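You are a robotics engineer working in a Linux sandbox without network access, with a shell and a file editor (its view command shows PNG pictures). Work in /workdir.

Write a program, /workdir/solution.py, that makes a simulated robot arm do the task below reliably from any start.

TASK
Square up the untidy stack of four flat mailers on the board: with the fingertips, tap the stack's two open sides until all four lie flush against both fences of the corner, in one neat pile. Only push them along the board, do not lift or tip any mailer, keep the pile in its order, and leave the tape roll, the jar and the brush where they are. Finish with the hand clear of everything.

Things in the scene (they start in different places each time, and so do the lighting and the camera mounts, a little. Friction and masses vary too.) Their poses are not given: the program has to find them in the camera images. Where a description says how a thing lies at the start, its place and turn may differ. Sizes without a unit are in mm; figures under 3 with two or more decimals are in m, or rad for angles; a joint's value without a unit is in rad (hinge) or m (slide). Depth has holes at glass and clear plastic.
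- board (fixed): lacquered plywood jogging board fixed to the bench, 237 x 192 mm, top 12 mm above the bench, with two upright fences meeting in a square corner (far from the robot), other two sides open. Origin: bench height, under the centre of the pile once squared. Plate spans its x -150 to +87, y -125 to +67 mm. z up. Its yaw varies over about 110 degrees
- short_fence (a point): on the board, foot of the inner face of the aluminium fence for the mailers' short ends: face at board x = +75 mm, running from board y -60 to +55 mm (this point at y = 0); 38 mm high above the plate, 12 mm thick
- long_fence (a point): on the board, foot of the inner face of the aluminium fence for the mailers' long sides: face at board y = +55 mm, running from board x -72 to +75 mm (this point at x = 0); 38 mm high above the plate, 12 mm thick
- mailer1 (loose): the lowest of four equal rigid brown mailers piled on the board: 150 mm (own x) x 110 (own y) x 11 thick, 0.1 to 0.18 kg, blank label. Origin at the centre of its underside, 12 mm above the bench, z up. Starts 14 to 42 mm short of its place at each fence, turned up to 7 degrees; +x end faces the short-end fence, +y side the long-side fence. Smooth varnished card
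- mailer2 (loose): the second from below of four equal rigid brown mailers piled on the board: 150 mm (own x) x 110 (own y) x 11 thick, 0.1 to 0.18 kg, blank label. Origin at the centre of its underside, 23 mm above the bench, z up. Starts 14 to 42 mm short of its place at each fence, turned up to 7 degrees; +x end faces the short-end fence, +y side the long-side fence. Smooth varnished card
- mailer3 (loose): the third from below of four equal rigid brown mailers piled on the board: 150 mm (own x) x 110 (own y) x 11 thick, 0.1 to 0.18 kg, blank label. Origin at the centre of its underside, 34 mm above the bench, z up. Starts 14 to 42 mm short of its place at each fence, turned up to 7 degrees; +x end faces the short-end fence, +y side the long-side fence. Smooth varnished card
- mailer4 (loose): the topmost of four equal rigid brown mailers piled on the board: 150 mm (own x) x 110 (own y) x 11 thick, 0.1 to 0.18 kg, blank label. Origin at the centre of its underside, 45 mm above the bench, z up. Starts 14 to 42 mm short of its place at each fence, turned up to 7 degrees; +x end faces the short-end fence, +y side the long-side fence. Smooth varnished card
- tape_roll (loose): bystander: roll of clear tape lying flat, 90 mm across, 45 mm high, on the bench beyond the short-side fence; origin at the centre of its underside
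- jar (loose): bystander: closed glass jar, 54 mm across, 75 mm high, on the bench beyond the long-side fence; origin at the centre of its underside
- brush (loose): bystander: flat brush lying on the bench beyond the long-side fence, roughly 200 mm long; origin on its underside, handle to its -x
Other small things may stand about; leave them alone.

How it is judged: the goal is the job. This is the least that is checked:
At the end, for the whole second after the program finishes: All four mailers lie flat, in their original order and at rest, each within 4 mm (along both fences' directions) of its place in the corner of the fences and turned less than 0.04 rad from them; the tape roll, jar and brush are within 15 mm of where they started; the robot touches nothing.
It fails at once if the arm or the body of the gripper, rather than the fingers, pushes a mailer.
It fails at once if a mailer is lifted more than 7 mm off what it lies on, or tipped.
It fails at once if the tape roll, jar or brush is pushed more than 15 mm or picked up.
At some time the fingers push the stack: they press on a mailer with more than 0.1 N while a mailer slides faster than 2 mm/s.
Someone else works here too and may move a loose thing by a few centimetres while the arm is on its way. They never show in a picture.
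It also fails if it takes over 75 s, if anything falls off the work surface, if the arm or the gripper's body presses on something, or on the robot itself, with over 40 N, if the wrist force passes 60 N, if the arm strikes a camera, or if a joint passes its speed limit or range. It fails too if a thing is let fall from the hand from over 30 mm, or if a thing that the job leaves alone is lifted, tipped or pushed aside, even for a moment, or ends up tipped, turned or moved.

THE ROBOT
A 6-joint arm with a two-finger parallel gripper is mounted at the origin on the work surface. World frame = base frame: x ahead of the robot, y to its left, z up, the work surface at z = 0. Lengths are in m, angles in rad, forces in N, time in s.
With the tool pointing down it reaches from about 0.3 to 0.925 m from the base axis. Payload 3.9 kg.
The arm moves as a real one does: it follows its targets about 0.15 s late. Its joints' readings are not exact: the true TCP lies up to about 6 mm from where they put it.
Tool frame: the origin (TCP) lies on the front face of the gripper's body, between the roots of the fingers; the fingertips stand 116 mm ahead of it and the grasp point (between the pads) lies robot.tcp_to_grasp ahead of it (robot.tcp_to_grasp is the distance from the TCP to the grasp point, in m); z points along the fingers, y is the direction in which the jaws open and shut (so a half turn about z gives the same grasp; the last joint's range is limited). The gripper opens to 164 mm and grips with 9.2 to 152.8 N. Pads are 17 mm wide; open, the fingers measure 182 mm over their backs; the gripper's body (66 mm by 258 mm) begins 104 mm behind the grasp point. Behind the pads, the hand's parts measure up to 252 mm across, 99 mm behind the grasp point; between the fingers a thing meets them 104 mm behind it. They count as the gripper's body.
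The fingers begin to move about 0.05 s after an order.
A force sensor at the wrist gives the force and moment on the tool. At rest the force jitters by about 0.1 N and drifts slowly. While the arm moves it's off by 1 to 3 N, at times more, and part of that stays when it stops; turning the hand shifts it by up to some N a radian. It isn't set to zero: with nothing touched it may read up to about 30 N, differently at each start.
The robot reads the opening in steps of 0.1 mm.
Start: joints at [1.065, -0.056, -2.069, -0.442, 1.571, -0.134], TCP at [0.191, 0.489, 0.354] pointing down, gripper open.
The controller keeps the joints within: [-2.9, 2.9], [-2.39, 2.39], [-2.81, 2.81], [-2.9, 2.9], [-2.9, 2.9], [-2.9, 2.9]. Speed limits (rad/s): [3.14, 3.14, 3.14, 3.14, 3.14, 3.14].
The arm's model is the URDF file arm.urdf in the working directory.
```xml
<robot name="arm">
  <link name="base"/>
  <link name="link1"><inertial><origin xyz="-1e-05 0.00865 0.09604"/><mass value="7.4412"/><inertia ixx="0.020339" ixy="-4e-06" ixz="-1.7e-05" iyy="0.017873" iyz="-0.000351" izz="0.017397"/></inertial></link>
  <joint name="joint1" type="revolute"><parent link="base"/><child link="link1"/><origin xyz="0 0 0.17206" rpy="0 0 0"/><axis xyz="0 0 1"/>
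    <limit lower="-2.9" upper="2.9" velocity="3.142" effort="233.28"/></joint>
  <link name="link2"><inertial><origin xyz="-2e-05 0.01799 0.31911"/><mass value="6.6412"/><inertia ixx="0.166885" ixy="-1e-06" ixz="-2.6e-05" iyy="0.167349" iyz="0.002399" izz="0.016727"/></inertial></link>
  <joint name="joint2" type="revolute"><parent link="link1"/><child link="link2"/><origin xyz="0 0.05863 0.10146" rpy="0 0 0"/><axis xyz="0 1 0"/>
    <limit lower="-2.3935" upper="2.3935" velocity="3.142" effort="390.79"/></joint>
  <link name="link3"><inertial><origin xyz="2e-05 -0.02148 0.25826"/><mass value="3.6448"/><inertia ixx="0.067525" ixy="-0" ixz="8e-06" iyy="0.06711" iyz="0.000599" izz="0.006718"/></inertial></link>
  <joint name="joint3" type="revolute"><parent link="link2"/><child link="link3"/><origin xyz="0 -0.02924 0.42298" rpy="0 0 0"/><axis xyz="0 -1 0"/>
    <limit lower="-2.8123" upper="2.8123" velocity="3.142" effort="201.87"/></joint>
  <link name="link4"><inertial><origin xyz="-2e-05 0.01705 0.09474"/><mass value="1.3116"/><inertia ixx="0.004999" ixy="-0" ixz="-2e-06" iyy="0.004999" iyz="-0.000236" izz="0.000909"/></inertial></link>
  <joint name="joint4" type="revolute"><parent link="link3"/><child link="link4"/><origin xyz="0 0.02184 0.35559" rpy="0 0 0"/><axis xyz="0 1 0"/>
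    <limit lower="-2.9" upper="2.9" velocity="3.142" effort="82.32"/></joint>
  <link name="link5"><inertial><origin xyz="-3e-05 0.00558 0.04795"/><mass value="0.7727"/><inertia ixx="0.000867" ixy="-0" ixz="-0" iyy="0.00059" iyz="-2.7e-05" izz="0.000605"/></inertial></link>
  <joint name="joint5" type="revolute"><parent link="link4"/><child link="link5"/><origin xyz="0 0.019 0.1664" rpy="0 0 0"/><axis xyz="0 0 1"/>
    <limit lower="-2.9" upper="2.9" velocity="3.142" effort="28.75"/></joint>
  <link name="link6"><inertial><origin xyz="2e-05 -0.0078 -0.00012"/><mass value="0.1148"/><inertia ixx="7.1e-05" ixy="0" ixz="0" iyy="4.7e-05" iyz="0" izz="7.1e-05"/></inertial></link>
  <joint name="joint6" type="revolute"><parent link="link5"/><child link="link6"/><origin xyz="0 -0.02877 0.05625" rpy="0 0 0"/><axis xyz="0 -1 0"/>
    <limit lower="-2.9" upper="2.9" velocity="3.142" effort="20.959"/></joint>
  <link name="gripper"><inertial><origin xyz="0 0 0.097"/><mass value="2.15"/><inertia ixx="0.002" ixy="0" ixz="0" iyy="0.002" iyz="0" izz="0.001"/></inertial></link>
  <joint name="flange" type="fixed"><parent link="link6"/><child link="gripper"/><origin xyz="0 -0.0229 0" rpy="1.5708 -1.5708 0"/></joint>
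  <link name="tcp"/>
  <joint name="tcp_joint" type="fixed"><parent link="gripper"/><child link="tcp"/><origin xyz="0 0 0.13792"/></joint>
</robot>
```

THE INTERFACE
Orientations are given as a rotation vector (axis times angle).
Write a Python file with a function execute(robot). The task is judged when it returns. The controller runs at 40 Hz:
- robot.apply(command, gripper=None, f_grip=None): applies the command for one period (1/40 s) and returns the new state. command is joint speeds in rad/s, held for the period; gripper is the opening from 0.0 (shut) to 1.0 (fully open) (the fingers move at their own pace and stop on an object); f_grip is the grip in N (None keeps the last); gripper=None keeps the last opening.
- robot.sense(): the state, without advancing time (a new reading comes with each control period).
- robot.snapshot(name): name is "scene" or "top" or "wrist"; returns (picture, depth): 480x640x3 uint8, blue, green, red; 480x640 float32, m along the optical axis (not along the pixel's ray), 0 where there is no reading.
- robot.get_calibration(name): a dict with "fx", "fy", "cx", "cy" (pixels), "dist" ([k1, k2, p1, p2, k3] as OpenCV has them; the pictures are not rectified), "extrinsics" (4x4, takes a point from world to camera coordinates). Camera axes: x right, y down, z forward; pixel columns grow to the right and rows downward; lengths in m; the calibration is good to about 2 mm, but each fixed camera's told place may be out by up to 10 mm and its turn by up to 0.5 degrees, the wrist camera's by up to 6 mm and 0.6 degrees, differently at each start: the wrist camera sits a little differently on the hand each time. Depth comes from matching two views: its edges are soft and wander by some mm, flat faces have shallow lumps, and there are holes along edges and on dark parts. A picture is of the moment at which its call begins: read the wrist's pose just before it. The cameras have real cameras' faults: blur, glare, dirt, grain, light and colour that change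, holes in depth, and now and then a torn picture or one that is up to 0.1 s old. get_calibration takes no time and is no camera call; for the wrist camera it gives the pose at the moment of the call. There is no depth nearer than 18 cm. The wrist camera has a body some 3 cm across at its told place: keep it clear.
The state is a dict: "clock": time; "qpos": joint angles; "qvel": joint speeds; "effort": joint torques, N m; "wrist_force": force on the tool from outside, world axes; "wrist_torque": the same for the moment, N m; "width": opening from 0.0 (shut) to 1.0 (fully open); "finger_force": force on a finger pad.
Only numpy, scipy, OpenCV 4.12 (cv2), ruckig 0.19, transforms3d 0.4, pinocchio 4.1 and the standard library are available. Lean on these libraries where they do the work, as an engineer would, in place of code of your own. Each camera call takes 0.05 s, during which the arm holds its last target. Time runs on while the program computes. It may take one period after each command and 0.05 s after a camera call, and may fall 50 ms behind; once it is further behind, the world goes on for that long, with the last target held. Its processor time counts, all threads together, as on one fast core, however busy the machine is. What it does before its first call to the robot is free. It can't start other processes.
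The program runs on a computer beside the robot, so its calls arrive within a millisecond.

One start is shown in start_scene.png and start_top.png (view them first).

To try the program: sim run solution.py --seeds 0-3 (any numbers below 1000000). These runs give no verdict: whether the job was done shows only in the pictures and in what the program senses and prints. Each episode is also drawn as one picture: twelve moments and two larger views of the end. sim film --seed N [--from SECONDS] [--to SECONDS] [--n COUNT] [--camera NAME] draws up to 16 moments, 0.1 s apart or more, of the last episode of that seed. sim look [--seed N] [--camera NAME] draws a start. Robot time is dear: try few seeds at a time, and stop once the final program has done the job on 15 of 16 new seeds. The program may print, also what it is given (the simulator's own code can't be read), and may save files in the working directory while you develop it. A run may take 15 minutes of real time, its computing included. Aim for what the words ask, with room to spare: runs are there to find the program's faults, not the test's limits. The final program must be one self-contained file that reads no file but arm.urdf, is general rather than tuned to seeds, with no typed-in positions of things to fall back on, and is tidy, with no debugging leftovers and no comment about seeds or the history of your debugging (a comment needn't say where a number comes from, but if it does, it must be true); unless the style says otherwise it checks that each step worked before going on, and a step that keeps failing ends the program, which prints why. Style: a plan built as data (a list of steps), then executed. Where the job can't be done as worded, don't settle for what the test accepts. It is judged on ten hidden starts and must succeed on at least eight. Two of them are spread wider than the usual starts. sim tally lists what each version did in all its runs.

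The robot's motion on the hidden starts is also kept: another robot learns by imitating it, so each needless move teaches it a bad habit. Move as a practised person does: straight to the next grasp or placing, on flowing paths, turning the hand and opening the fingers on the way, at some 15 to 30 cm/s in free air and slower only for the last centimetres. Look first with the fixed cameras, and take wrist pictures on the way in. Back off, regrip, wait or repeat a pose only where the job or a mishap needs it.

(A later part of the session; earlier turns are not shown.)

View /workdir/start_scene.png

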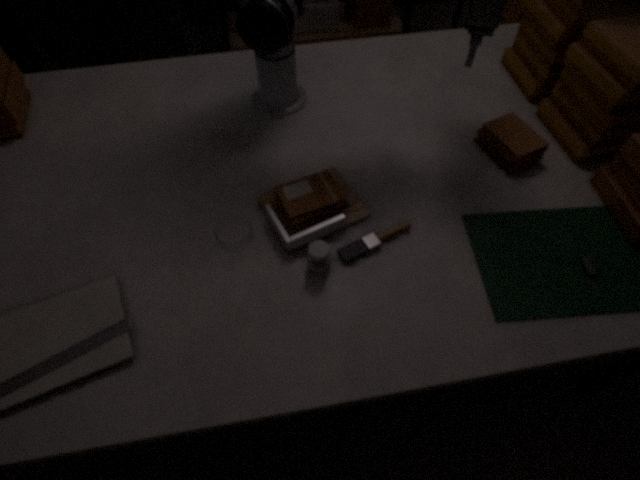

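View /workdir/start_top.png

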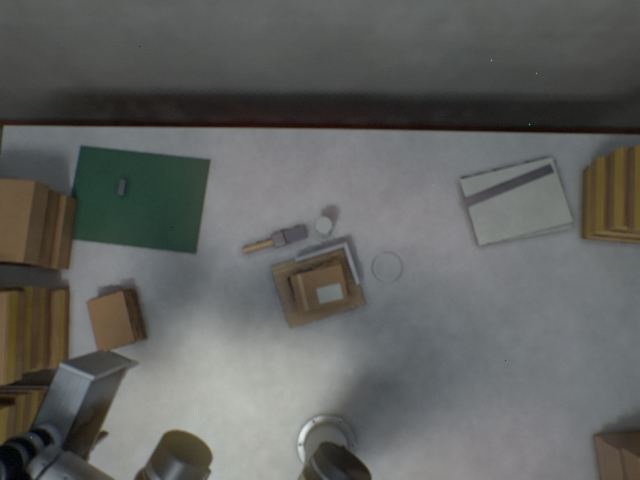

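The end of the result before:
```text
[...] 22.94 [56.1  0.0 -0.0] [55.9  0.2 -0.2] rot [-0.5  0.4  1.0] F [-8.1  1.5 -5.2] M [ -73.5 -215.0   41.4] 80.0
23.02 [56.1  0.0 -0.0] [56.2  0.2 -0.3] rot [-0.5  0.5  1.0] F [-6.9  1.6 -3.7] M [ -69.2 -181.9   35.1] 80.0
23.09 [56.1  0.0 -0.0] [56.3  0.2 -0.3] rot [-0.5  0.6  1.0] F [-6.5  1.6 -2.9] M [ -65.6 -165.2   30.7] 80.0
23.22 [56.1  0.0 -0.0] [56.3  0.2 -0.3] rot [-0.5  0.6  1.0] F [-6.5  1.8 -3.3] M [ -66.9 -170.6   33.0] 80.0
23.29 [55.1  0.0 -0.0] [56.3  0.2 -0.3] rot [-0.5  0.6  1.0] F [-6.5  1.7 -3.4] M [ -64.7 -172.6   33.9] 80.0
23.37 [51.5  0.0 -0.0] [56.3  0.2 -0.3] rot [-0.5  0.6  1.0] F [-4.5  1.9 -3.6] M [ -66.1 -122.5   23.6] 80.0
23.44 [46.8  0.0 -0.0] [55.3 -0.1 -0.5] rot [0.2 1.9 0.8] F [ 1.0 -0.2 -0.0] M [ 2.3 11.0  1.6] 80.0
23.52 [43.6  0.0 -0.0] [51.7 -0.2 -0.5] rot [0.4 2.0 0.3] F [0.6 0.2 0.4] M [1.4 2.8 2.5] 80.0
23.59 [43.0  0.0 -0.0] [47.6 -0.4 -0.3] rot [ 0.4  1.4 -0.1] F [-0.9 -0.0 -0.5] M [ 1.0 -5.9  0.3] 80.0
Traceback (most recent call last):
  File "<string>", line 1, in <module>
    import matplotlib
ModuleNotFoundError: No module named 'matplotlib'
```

```bash
cd /workdir; python dev/f.py 181600 7.2 8.0 4; python dev/f.py 915483 18.5 19.3 4; python dev/f.py 915483 8.6 12.2 8;  cat > dev/v3.py <<'E'
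import sys; from v import *; from core import *
B={'181600':[0.6073,-0.10986,-1.7173],'915483':[0.5926,0.1114,0.0933],'882412':[0.5897,0.0249,-1.5793]}
rows=[]
for t,b in B.items():
    log,pics=pickle.load(open(f'dev/rec_{t}.pkl','rb')); r=[]
    for i in (2,5,6,9):
        n,c,st,(im,dep)=pics[i]
        g=np.stack(np.meshgrid(np.arange(-150,100,.5),np.arange(80,-130,-.5)),-1)/1e3
        W=np.concatenate([g@rot(b[2]).T+b[:2],np.full(g.shape[:2]+(1,),.0515)],-1).reshape(-1,3)
        E=c['extrinsics'];K=np.array([[c['fx'],0,c['cx']],[0,c['fy'],c['cy']],[0,0,1]])
        uv=cv2.projectPoints(W,cv2.Rodrigues(E[:3,:3])[0],E[:3,3],K,c['dist'])[0].reshape(g.shape).astype('f4')
        o=cv2.remap(im,uv,None,cv2.INTER_CUBIC)
        if t=='181600': o=((o/255.)**3*255).astype('u1')
        cv2.rectangle(o,(150,50),(450,270),(255,0,0)); r.append(o)
    rows.append(np.hstack(r))
cv2.imwrite('pics/a.png',np.vstack(rows))
E
python dev/v3.py
```

View /workdir/pics/a.png

```text
7.24 [0.0 0.0 0.2] [ 0.6  0.1 -1.3] rot [-0.2  1.4 -0.0] F [ 0.3 -0.1  0.2] M [-2.9 -1.8  0.1] 80.0
7.34 [0.0 0.0 1.0] [ 0.6  0.1 -0.5] rot [-0.2  1.4 -0.0] F [ 0.5  0.4 -0.0] M [-1.0 -0.4 -2.7] 80.0
7.44 [0.0 0.0 1.8] [0.6 0.1 0.3] rot [-0.2  1.4 -0.0] F [-0.1 -0.0  0.1] M [-2.5 -1.9 -0.7] 80.0
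7.54 [0.0 0.0 2.6] [0.7 0.1 1.0] rot [-0.2  1.7 -0.1] F [ -5.8  -0.2 -10.7] M [  41.2 -172.7  -30.6] 80.0
7.64 [0.0 0.0 2.6] [0.9 0.1 1.1] rot [-0.3  3.1 -1.7] F [-17.9   0.8 -30.1] M [ 111.0 -485.7  -79.6] 80.0
7.74 [0.0 0.0 2.6] [0.9 0.1 1.2] rot [-0.4  3.6 -1.8] F [-20.6   0.7 -34.1] M [ 120.7 -554.6  -80.6] 80.0
7.84 [0.0 0.0 2.6] [0.9 0.1 1.2] rot [-0.4  3.7 -1.8] F [-20.7   0.8 -34.2] M [ 121.1 -560.2  -81.6] 80.0
7.94 [0.0 0.0 2.6] [0.9 0.1 1.2] rot [-0.4  3.7 -1.8] F [-20.8   0.6 -34.2] M [ 121.9 -560.3  -82.5] 80.0
18.59 [ 0.0 -0.0  0.6] [ 0.6  0.0 -0.9] rot [-0.1  1.4  0.1] F [-0.1 -0.2  0.4] M [-1.2 -0.5 -1.5] 80.0
18.69 [ 0.0 -0.0  1.4] [ 0.6  0.0 -0.1] rot [-0.1  1.4  0.1] F [0.4 0.3 0.3] M [-0.3  0.0 -0.6] 80.0
18.79 [ 0.0 -0.0  2.2] [0.6 0.0 0.7] rot [-0.2  1.4  0.1] F [-0.1 -0.0  0.2] M [ 0.0  2.4 -0.6] 80.0
18.89 [ 0.0 -0.0  2.8] [0.7 0.0 1.2] rot [-0.1  2.1 -0.3] F [-13.2   2.7 -22.3] M [  29.2 -354.3  -56.0] 80.0
18.99 [ 0.0 -0.0  2.8] [0.8 0.0 1.3] rot [-0.1  3.5 -1.1] F [-23.9   3.6 -40.2] M [  40.6 -653.1  -71.7] 80.0
19.09 [ 0.0 -0.0  2.8] [0.8 0.0 1.3] rot [-0.1  3.9 -1.1] F [-25.3   3.9 -42.2] M [  41.6 -687.7  -70.1] 80.0
19.19 [ 0.0 -0.0  2.8] [0.8 0.0 1.3] rot [-0.1  4.0 -1.1] F [-25.3   3.8 -42.3] M [  41.4 -691.7  -68.5] 80.0
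19.29 [ 0.0 -0.0  2.8] [0.8 0.0 1.3] rot [-0.1  4.0 -1.1] F [-25.3   3.8 -42.2] M [  42.2 -691.3  -70.0] 80.0
8.69 [ 1.5  0.0 -0.0] [-1.6  0.6 -0.6] rot [-1.4 -0.3  0.3] F [-0.5 -0.1  0.2] M [ 1.7 -1.8  0.8] 80.0
8.89 [ 5.5  0.0 -0.0] [ 2.0  1.2 -0.9] rot [-1.9 -0.4  0.5] F [-0.6  0.2  0.1] M [-3.3 -0.8 -1.0] 80.0
9.09 [ 9.5  0.0 -0.0] [ 6.5  0.9 -0.7] rot [-1.5 -0.3  0.1] F [-0.2 -0.1  0.3] M [-0.3  0.8  0.3] 80.0
9.29 [13.6  0.0 -0.0] [10.7  0.7 -0.5] rot [-1.4 -0.3 -0.0] F [0.5 0.2 0.1] M [ 2.2  0.8 -0.3] 80.0
9.49 [17.6  0.0 -0.0] [14.7  0.6 -0.5] rot [-1.3 -0.3 -0.0] F [0.2 0.0 0.4] M [ 1.2 -0.4 -0.2] 80.0
9.69 [21.6  0.0 -0.0] [18.6  0.6 -0.5] rot [-1.4 -0.5  0.2] F [-1.2  1.3  0.3] M [-13.8 -28.3   5.1] 80.0
9.89 [25.6  0.0 -0.0] [22.5  0.6 -0.5] rot [-1.3 -0.7  0.1] F [-2.0  0.2  0.0] M [  0.8 -43.6  -2.0] 80.0
10.09 [29.6  0.0 -0.0] [26.6  0.6 -0.5] rot [-1.3 -0.7  0.1] F [-1.7  0.6  0.0] M [  3.1 -44.7  -1.5] 80.0
10.29 [33.6  0.0 -0.0] [30.6  0.6 -0.5] rot [-1.3 -0.7  0.0] F [-2.2  0.8 -0.2] M [  2.6 -44.3  -2.0] 80.0
10.49 [37.7  0.0 -0.0] [34.7  0.6 -0.5] rot [-1.3 -0.7  0.0] F [-2.0  0.4  0.0] M [  4.0 -43.8   0.2] 80.0
10.69 [41.7  0.0 -0.0] [38.7  0.6 -0.5] rot [-1.3 -0.7  0.0] F [-2.2 -0.0 -0.2] M [  4.7 -45.7  -4.0] 80.0
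10.89 [45.7  0.0 -0.0] [42.6  0.6 -0.5] rot [-1.3 -0.7  0.2] F [-3.1  0.1  0.0] M [  4.9 -83.6  -2.4] 80.0
11.09 [49.7  0.0 -0.0] [46.6  0.6 -0.5] rot [-1.4 -0.7  0.2] F [-4.1  0.1 -0.0] M [ -1.7 -96.6   0.8] 80.0
11.29 [53.7  0.0 -0.0] [50.7  0.6 -0.5] rot [-1.4 -0.8  0.2] F [-4.2  0.6 -0.0] M [  -2.6 -108.6    2.9] 80.0
11.49 [57.8  0.0 -0.0] [54.7  0.6 -0.5] rot [-1.3 -0.7  0.1] F [-4.4  0.5  0.3] M [  -3.0 -109.3    3.1] 80.0
11.69 [61.8  0.0 -0.0] [58.6  0.6 -0.5] rot [-1.3 -1.0  0.1] F [-8.5  0.0  0.6] M [   2.3 -241.5   13.0] 80.0
11.89 [61.8  0.0 -0.0] [58.8  0.5 -0.6] rot [-0.8 -6.0  2.3] F [-14.1  -0.4   0.6] M [   5.1 -363.2   31.2] 80.0
12.09 [61.8  0.0 -0.0] [58.8  0.5 -0.6] rot [-0.8 -6.1  2.5] F [-14.3  -0.7   0.4] M [  10.8 -366.7   28.9] 80.0
```

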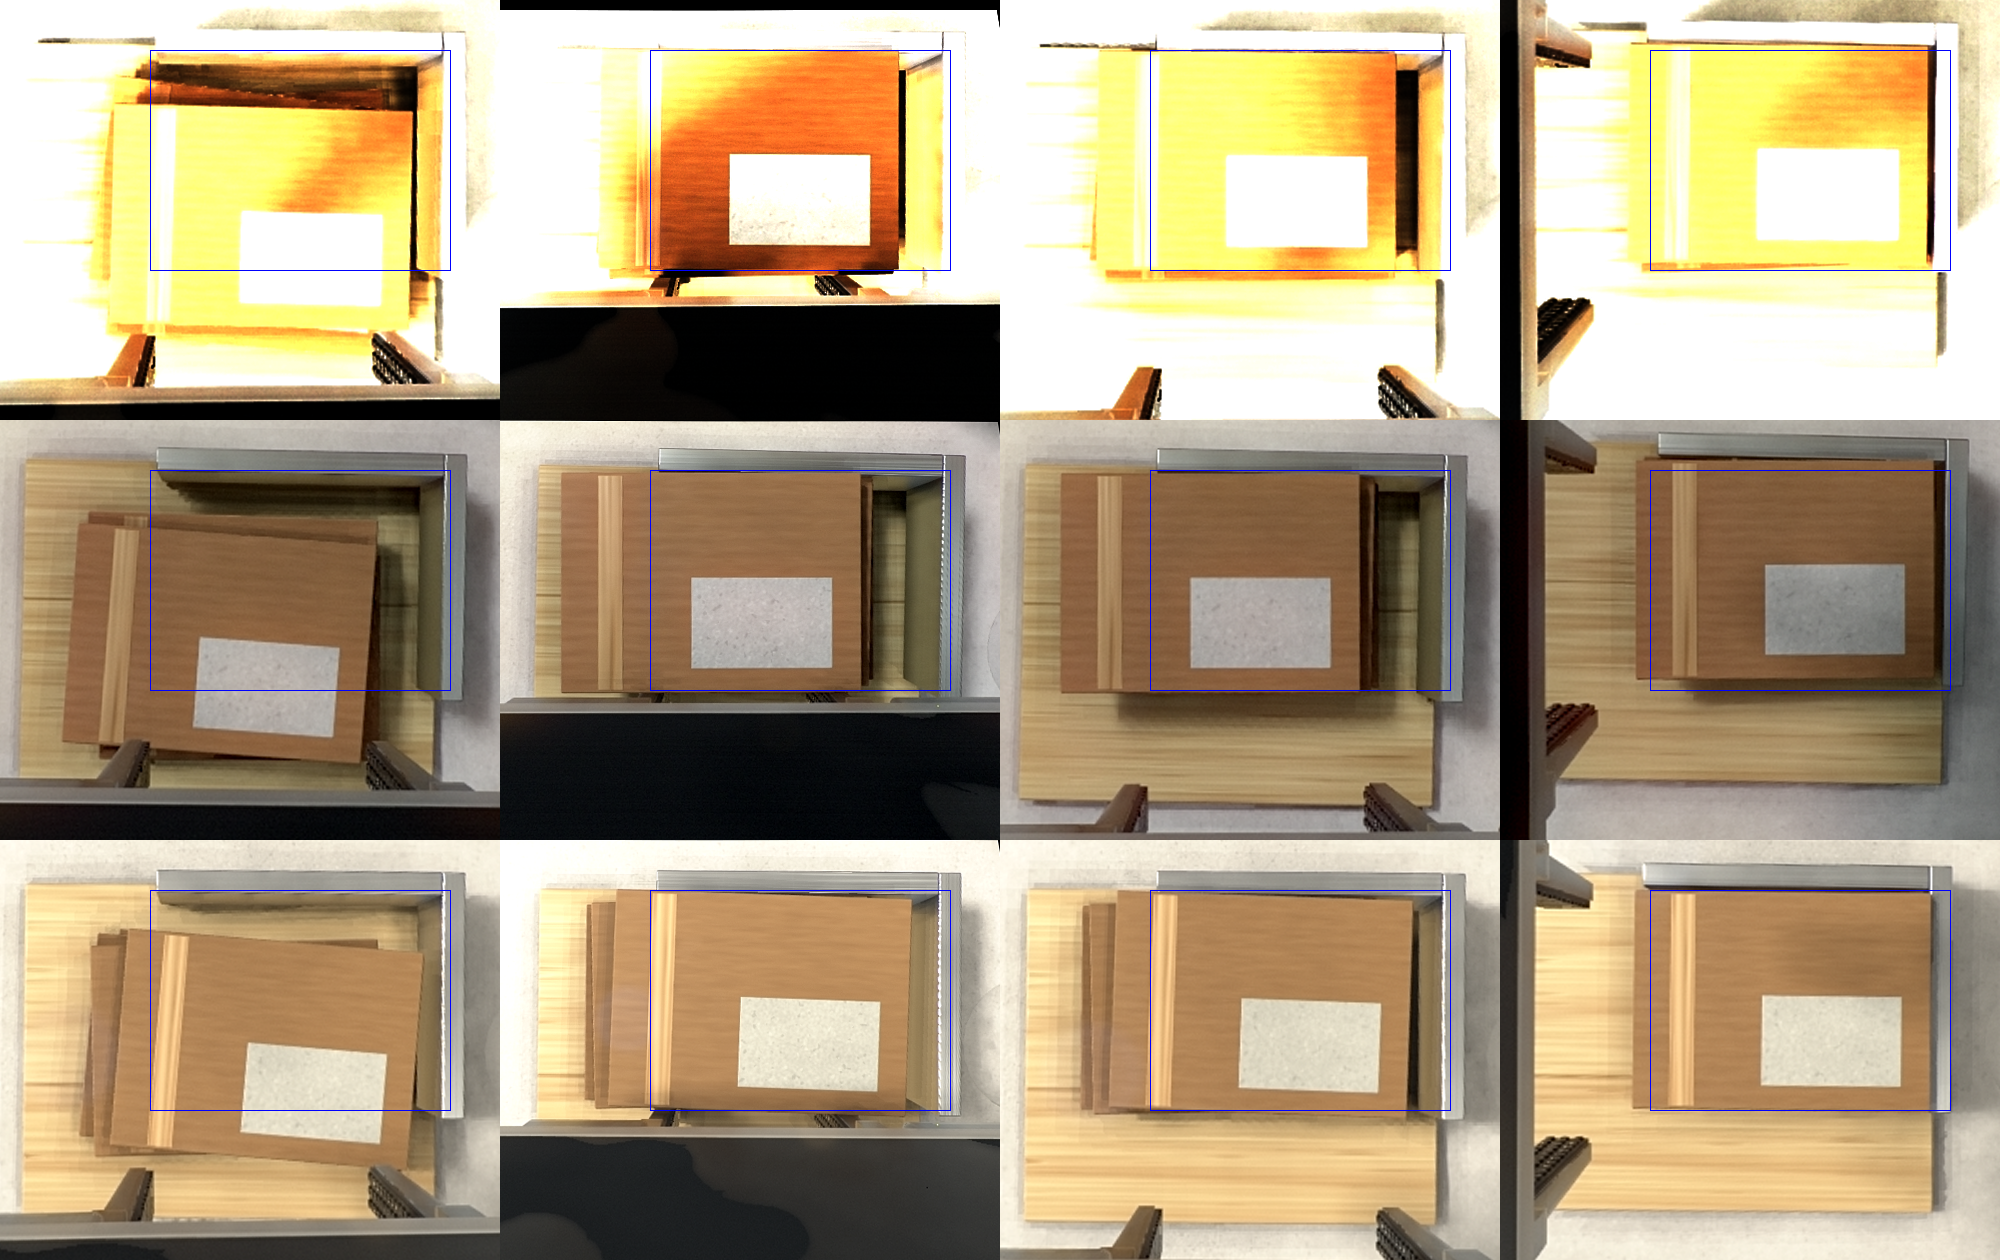

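```bash
cd /workdir; cat > dev/t2.py <<'E'
from v import *; from core import *
np.set_printoptions(precision=1,suppress=True,linewidth=200,floatmode='fixed')
B={'181600':[0.6073,-0.10986,-1.7173],'915483':[0.5926,0.1114,0.0933],'882412':[0.5897,0.0249,-1.5793]}
def centre(P,h,b):
    Q=P[abs(h-.05)<.0025,:2]; p=np.array(b)
    for gate in (.012,.009,.009):
        xy=(Q-p[:2])@rot(p[2])
        S=Q[(abs(xy[:,0]-.081)<gate)&(abs(xy[:,1])<.05)]; L=Q[(abs(xy[:,1]-.061)<gate)&(abs(xy[:,0])<.066)]
        p=least_squares(lambda p:np.r_[((S-p[:2])@rot(p[2]))[:,0]-.081,((L-p[:2])@rot(p[2]))[:,1]-.061],p,method='lm').x
    return p,len(S),len(L)
def colour(im,c,b,z):
    g=cv2.GaussianBlur(im.astype('f4'),(0,0),.7); E=c['extrinsics'];K=np.array([[c['fx'],0,c['cx']],[0,c['fy'],c['cy']],[0,0,1]]); sc=[]
    A=np.arange(-.04,.04,.001)
    for a in A:
        s=0
        for G in (np.stack(np.meshgrid(np.arange(-65,70,2.),np.arange(58,78,.5)),-1),np.stack(np.meshgrid(np.arange(-55,55,2.),np.arange(78,98,.5))[::-1],-1)):
            W=np.concatenate([G/1e3@rot(b[2]+a).T+b[:2],np.full(G.shape[:2]+(1,),z)],-1).reshape(-1,3)
            uv=cv2.projectPoints(W,cv2.Rodrigues(E[:3,:3])[0],E[:3,3],K,c['dist'])[0].reshape(G.shape).astype('f4')
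            s+=(np.diff(cv2.remap(g,uv,None,1).mean(1),axis=0)**2).sum()
        sc.append(s)
    return b[2]+A[np.argmax(sc)]
rows=[]
for t,b in B.items():
    b=np.array(b); log,pics=pickle.load(open(f'dev/rec_{t}.pkl','rb')); r=[]
    for i in (2,3,6,8,9,10):
        n,c,st,(im,dep)=pics[i]; F=cloud(dep,c); P=F[::2,::2][dep[::2,::2]>0]; P=P[P[:,2]<.07]
        xy=(P[:,:2]-b[:2])@rot(b[2]); d=inset(xy,PLATE); pl=fit_plane(P[(d<-.02)&(d>-.1)&(P[:,2]<.02)],(.006,.003)); h=above(P,pl)
        o=refine(P,h,b,(.005,.002,.001))[0]; p,ns,nl=centre(P,h,o[:3])
        print(t,i,'relief',(o[:3]-b)*1e3,'centre',(p-b)*1e3,ns,nl,'colour %.0f'%((colour(im,c,p,.05+pl@[*b[:2],1])-b[2])*1e3),'plate h',np.median(h[abs(h-.012)<.004]).round(4),'top',np.median(h[abs(h-.057)<.004]).round(4))
        if i in (2,6,8,9):
            Q=F[dep>0]; hh=above(Q,pl); k=np.argsort(hh); Q,hh=Q[k],hh[k]; xy=(Q[:,:2]-p[:2])@rot(p[2]); u=((xy[:,0]+.15)*2e3).astype(int); v=((.08-xy[:,1])*2e3).astype(int)
            k=(u>=0)&(u<499)&(v>=0)&(v<419)&(hh<.07); I=np.zeros((420,500,3),'u1'); col=cv2.applyColorMap(np.clip(hh/.06*255,0,255).astype('u1'),cv2.COLORMAP_TURBO)[:,0]
            for a in (0,1):
                for e in (0,1): I[v[k]+a,u[k]+e]=col[k]
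            cv2.rectangle(I,(150,50),(450,270),(255,255,255)); cv2.rectangle(I,(0,26),(474,410),(255,255,255)); r.append(I)
    rows.append(np.hstack(r))
cv2.imwrite('pics/a.png',np.vstack(rows))
E
python dev/t2.py
cat > dev/lag.py <<'E'
import numpy as np,pickle
np.set_printoptions(precision=4,suppress=True)
for t in ('181600','915483'):
    log,pics=pickle.load(open(f'dev/rec_{t}.pkl','rb'))
    q=pics[0][2]['qpos']+np.cumsum([s['cmd'] for s in log],0)/40; e=q-np.array([s['qpos'] for s in log]); v=np.array([s['qvel'] for s in log])
    print((e*v).sum(0)/(v*v).sum(0)); F=np.array([s['wrist_force'] for s in log]); print((F[:200:10]-F[0]).round(1).T)
E
python dev/lag.py
```

View /workdir/pics/a.png

```text
181600 2 relief [-0.3 -0.7  6.0] centre [-0.7  2.4  2.6] 449 606 colour -12 plate h 0.0121 top 0.0562
181600 3 relief [-0.5  0.2 -1.3] centre [-0.7  2.4 -7.9] 441 603 colour -12 plate h 0.0121 top 0.0562
181600 6 relief [ 0.4 -0.5 -4.5] centre [-0.4  2.3 -4.8] 430 458 colour 2 plate h 0.0121 top 0.0562
181600 8 relief [ 4.3  5.7 -5.9] centre [ 5.2 12.9 -8.3] 41 830 colour 1 plate h 0.0121 top 0.0562
181600 9 relief [ 4.8  5.0 -5.5] centre [  4.7   7.1 -14.8] 460 486 colour -6 plate h 0.0121 top 0.0562
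181600 10 relief [  4.6   5.0 -10.4] centre [  4.2   6.8 -11.9] 376 480 colour -5 plate h 0.0121 top 0.0562
915483 2 relief [ -0.3  -1.0 -14.0] centre [ -2.4  -1.4 -22.0] 436 638 colour -22 plate h 0.0121 top 0.0562
915483 3 relief [ -0.1  -1.0 -11.2] centre [ -2.6  -1.5 -25.0] 422 628 colour -22 plate h 0.0121 top 0.0562
915483 6 relief [ -0.3  -0.0 -13.9] centre [ -2.4  -1.4 -18.6] 445 674 colour -22 plate h 0.0121 top 0.0562
[ 0.1384  0.1388  0.1387  0.1369 -0.0011  0.1387]
[[ 0.  -2.  -0.2  0.8  0.9  1.6  3.2  3.   4.   2.3  4.6  4.4  3.7  4.5
   3.9  2.8  3.9  3.2  4.5  3.5]
 [ 0.   1.9 -0.1 -0.1  0.2  0.1 -1.5 -1.9 -1.5 -3.7 -5.7 -4.1 -4.3 -4.4
  -3.6 -4.9 -4.4 -5.2 -4.2 -4.8]
 [ 0.  -0.4  0.1 -0.  -2.   0.7 -0.4 -0.6  0.   0.2 -0.1 -0.1 -0.1  0.9
  -0.8 -1.   1.2  0.3  0.7 -0.8]]
[ 0.1388  0.1374  0.1414  0.1371 -0.0002  0.1386]
[[ 0.  -1.5 -1.3 -1.7  1.1 -1.1  0.6  1.4  1.7  1.6  0.7  0.6  1.1  0.1
   0.4  0.3  0.6  1.1  1.1  0.7]
 [ 0.   2.1  1.3  1.4  0.8  2.9  1.5  1.3  0.8  0.9  1.4  1.7  1.8 -0.5
   1.1  0.9  0.9  0.7  1.5  1.3]
 [ 0.   0.2  0.3  0.1  1.1 -1.3  2.7 -0.6  0.1 -0.4 -0.2 -0.4  2.  -1.9
  -0.  -0.1  0.5 -1.6  0.   0.5]]
numpy/_core/fromnumeric.py:3860: RuntimeWarning: Mean of empty slice.
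  return _methods._mean(a, axis=axis, dtype=dtype,
numpy/_core/_methods.py:144: RuntimeWarning: invalid value encountered in scalar divide
  ret = ret.dtype.type(ret / rcount)
Traceback (most recent call last):
  File "/workdir/dev/t2.py", line 28, in <module>
    o=refine(P,h,b,(.005,.002,.001))[0]; p,ns,nl=centre(P,h,o[:3])
                                                 ~~~~~~^^^^^^^^^^^
  File "/workdir/dev/t2.py", line 9, in centre
    p=least_squares(lambda p:np.r_[((S-p[:2])@rot(p[2]))[:,0]-.081,((L-p[:2])@rot(p[2]))[:,1]-.061],p,method='lm').x
      ~~~~~~~~~~~~~^^^^^^^^^^^^^^^^^^^^^^^^^^^^^^^^^^^^^^^^^^^^^^^^^^^^^^^^^^^^^^^^^^^^^^^^^^^^^^^^^^^^^^^^^^^^^^^
ValueError: Method 'lm' doesn't work when the number of residuals is less than the number of variables.
```

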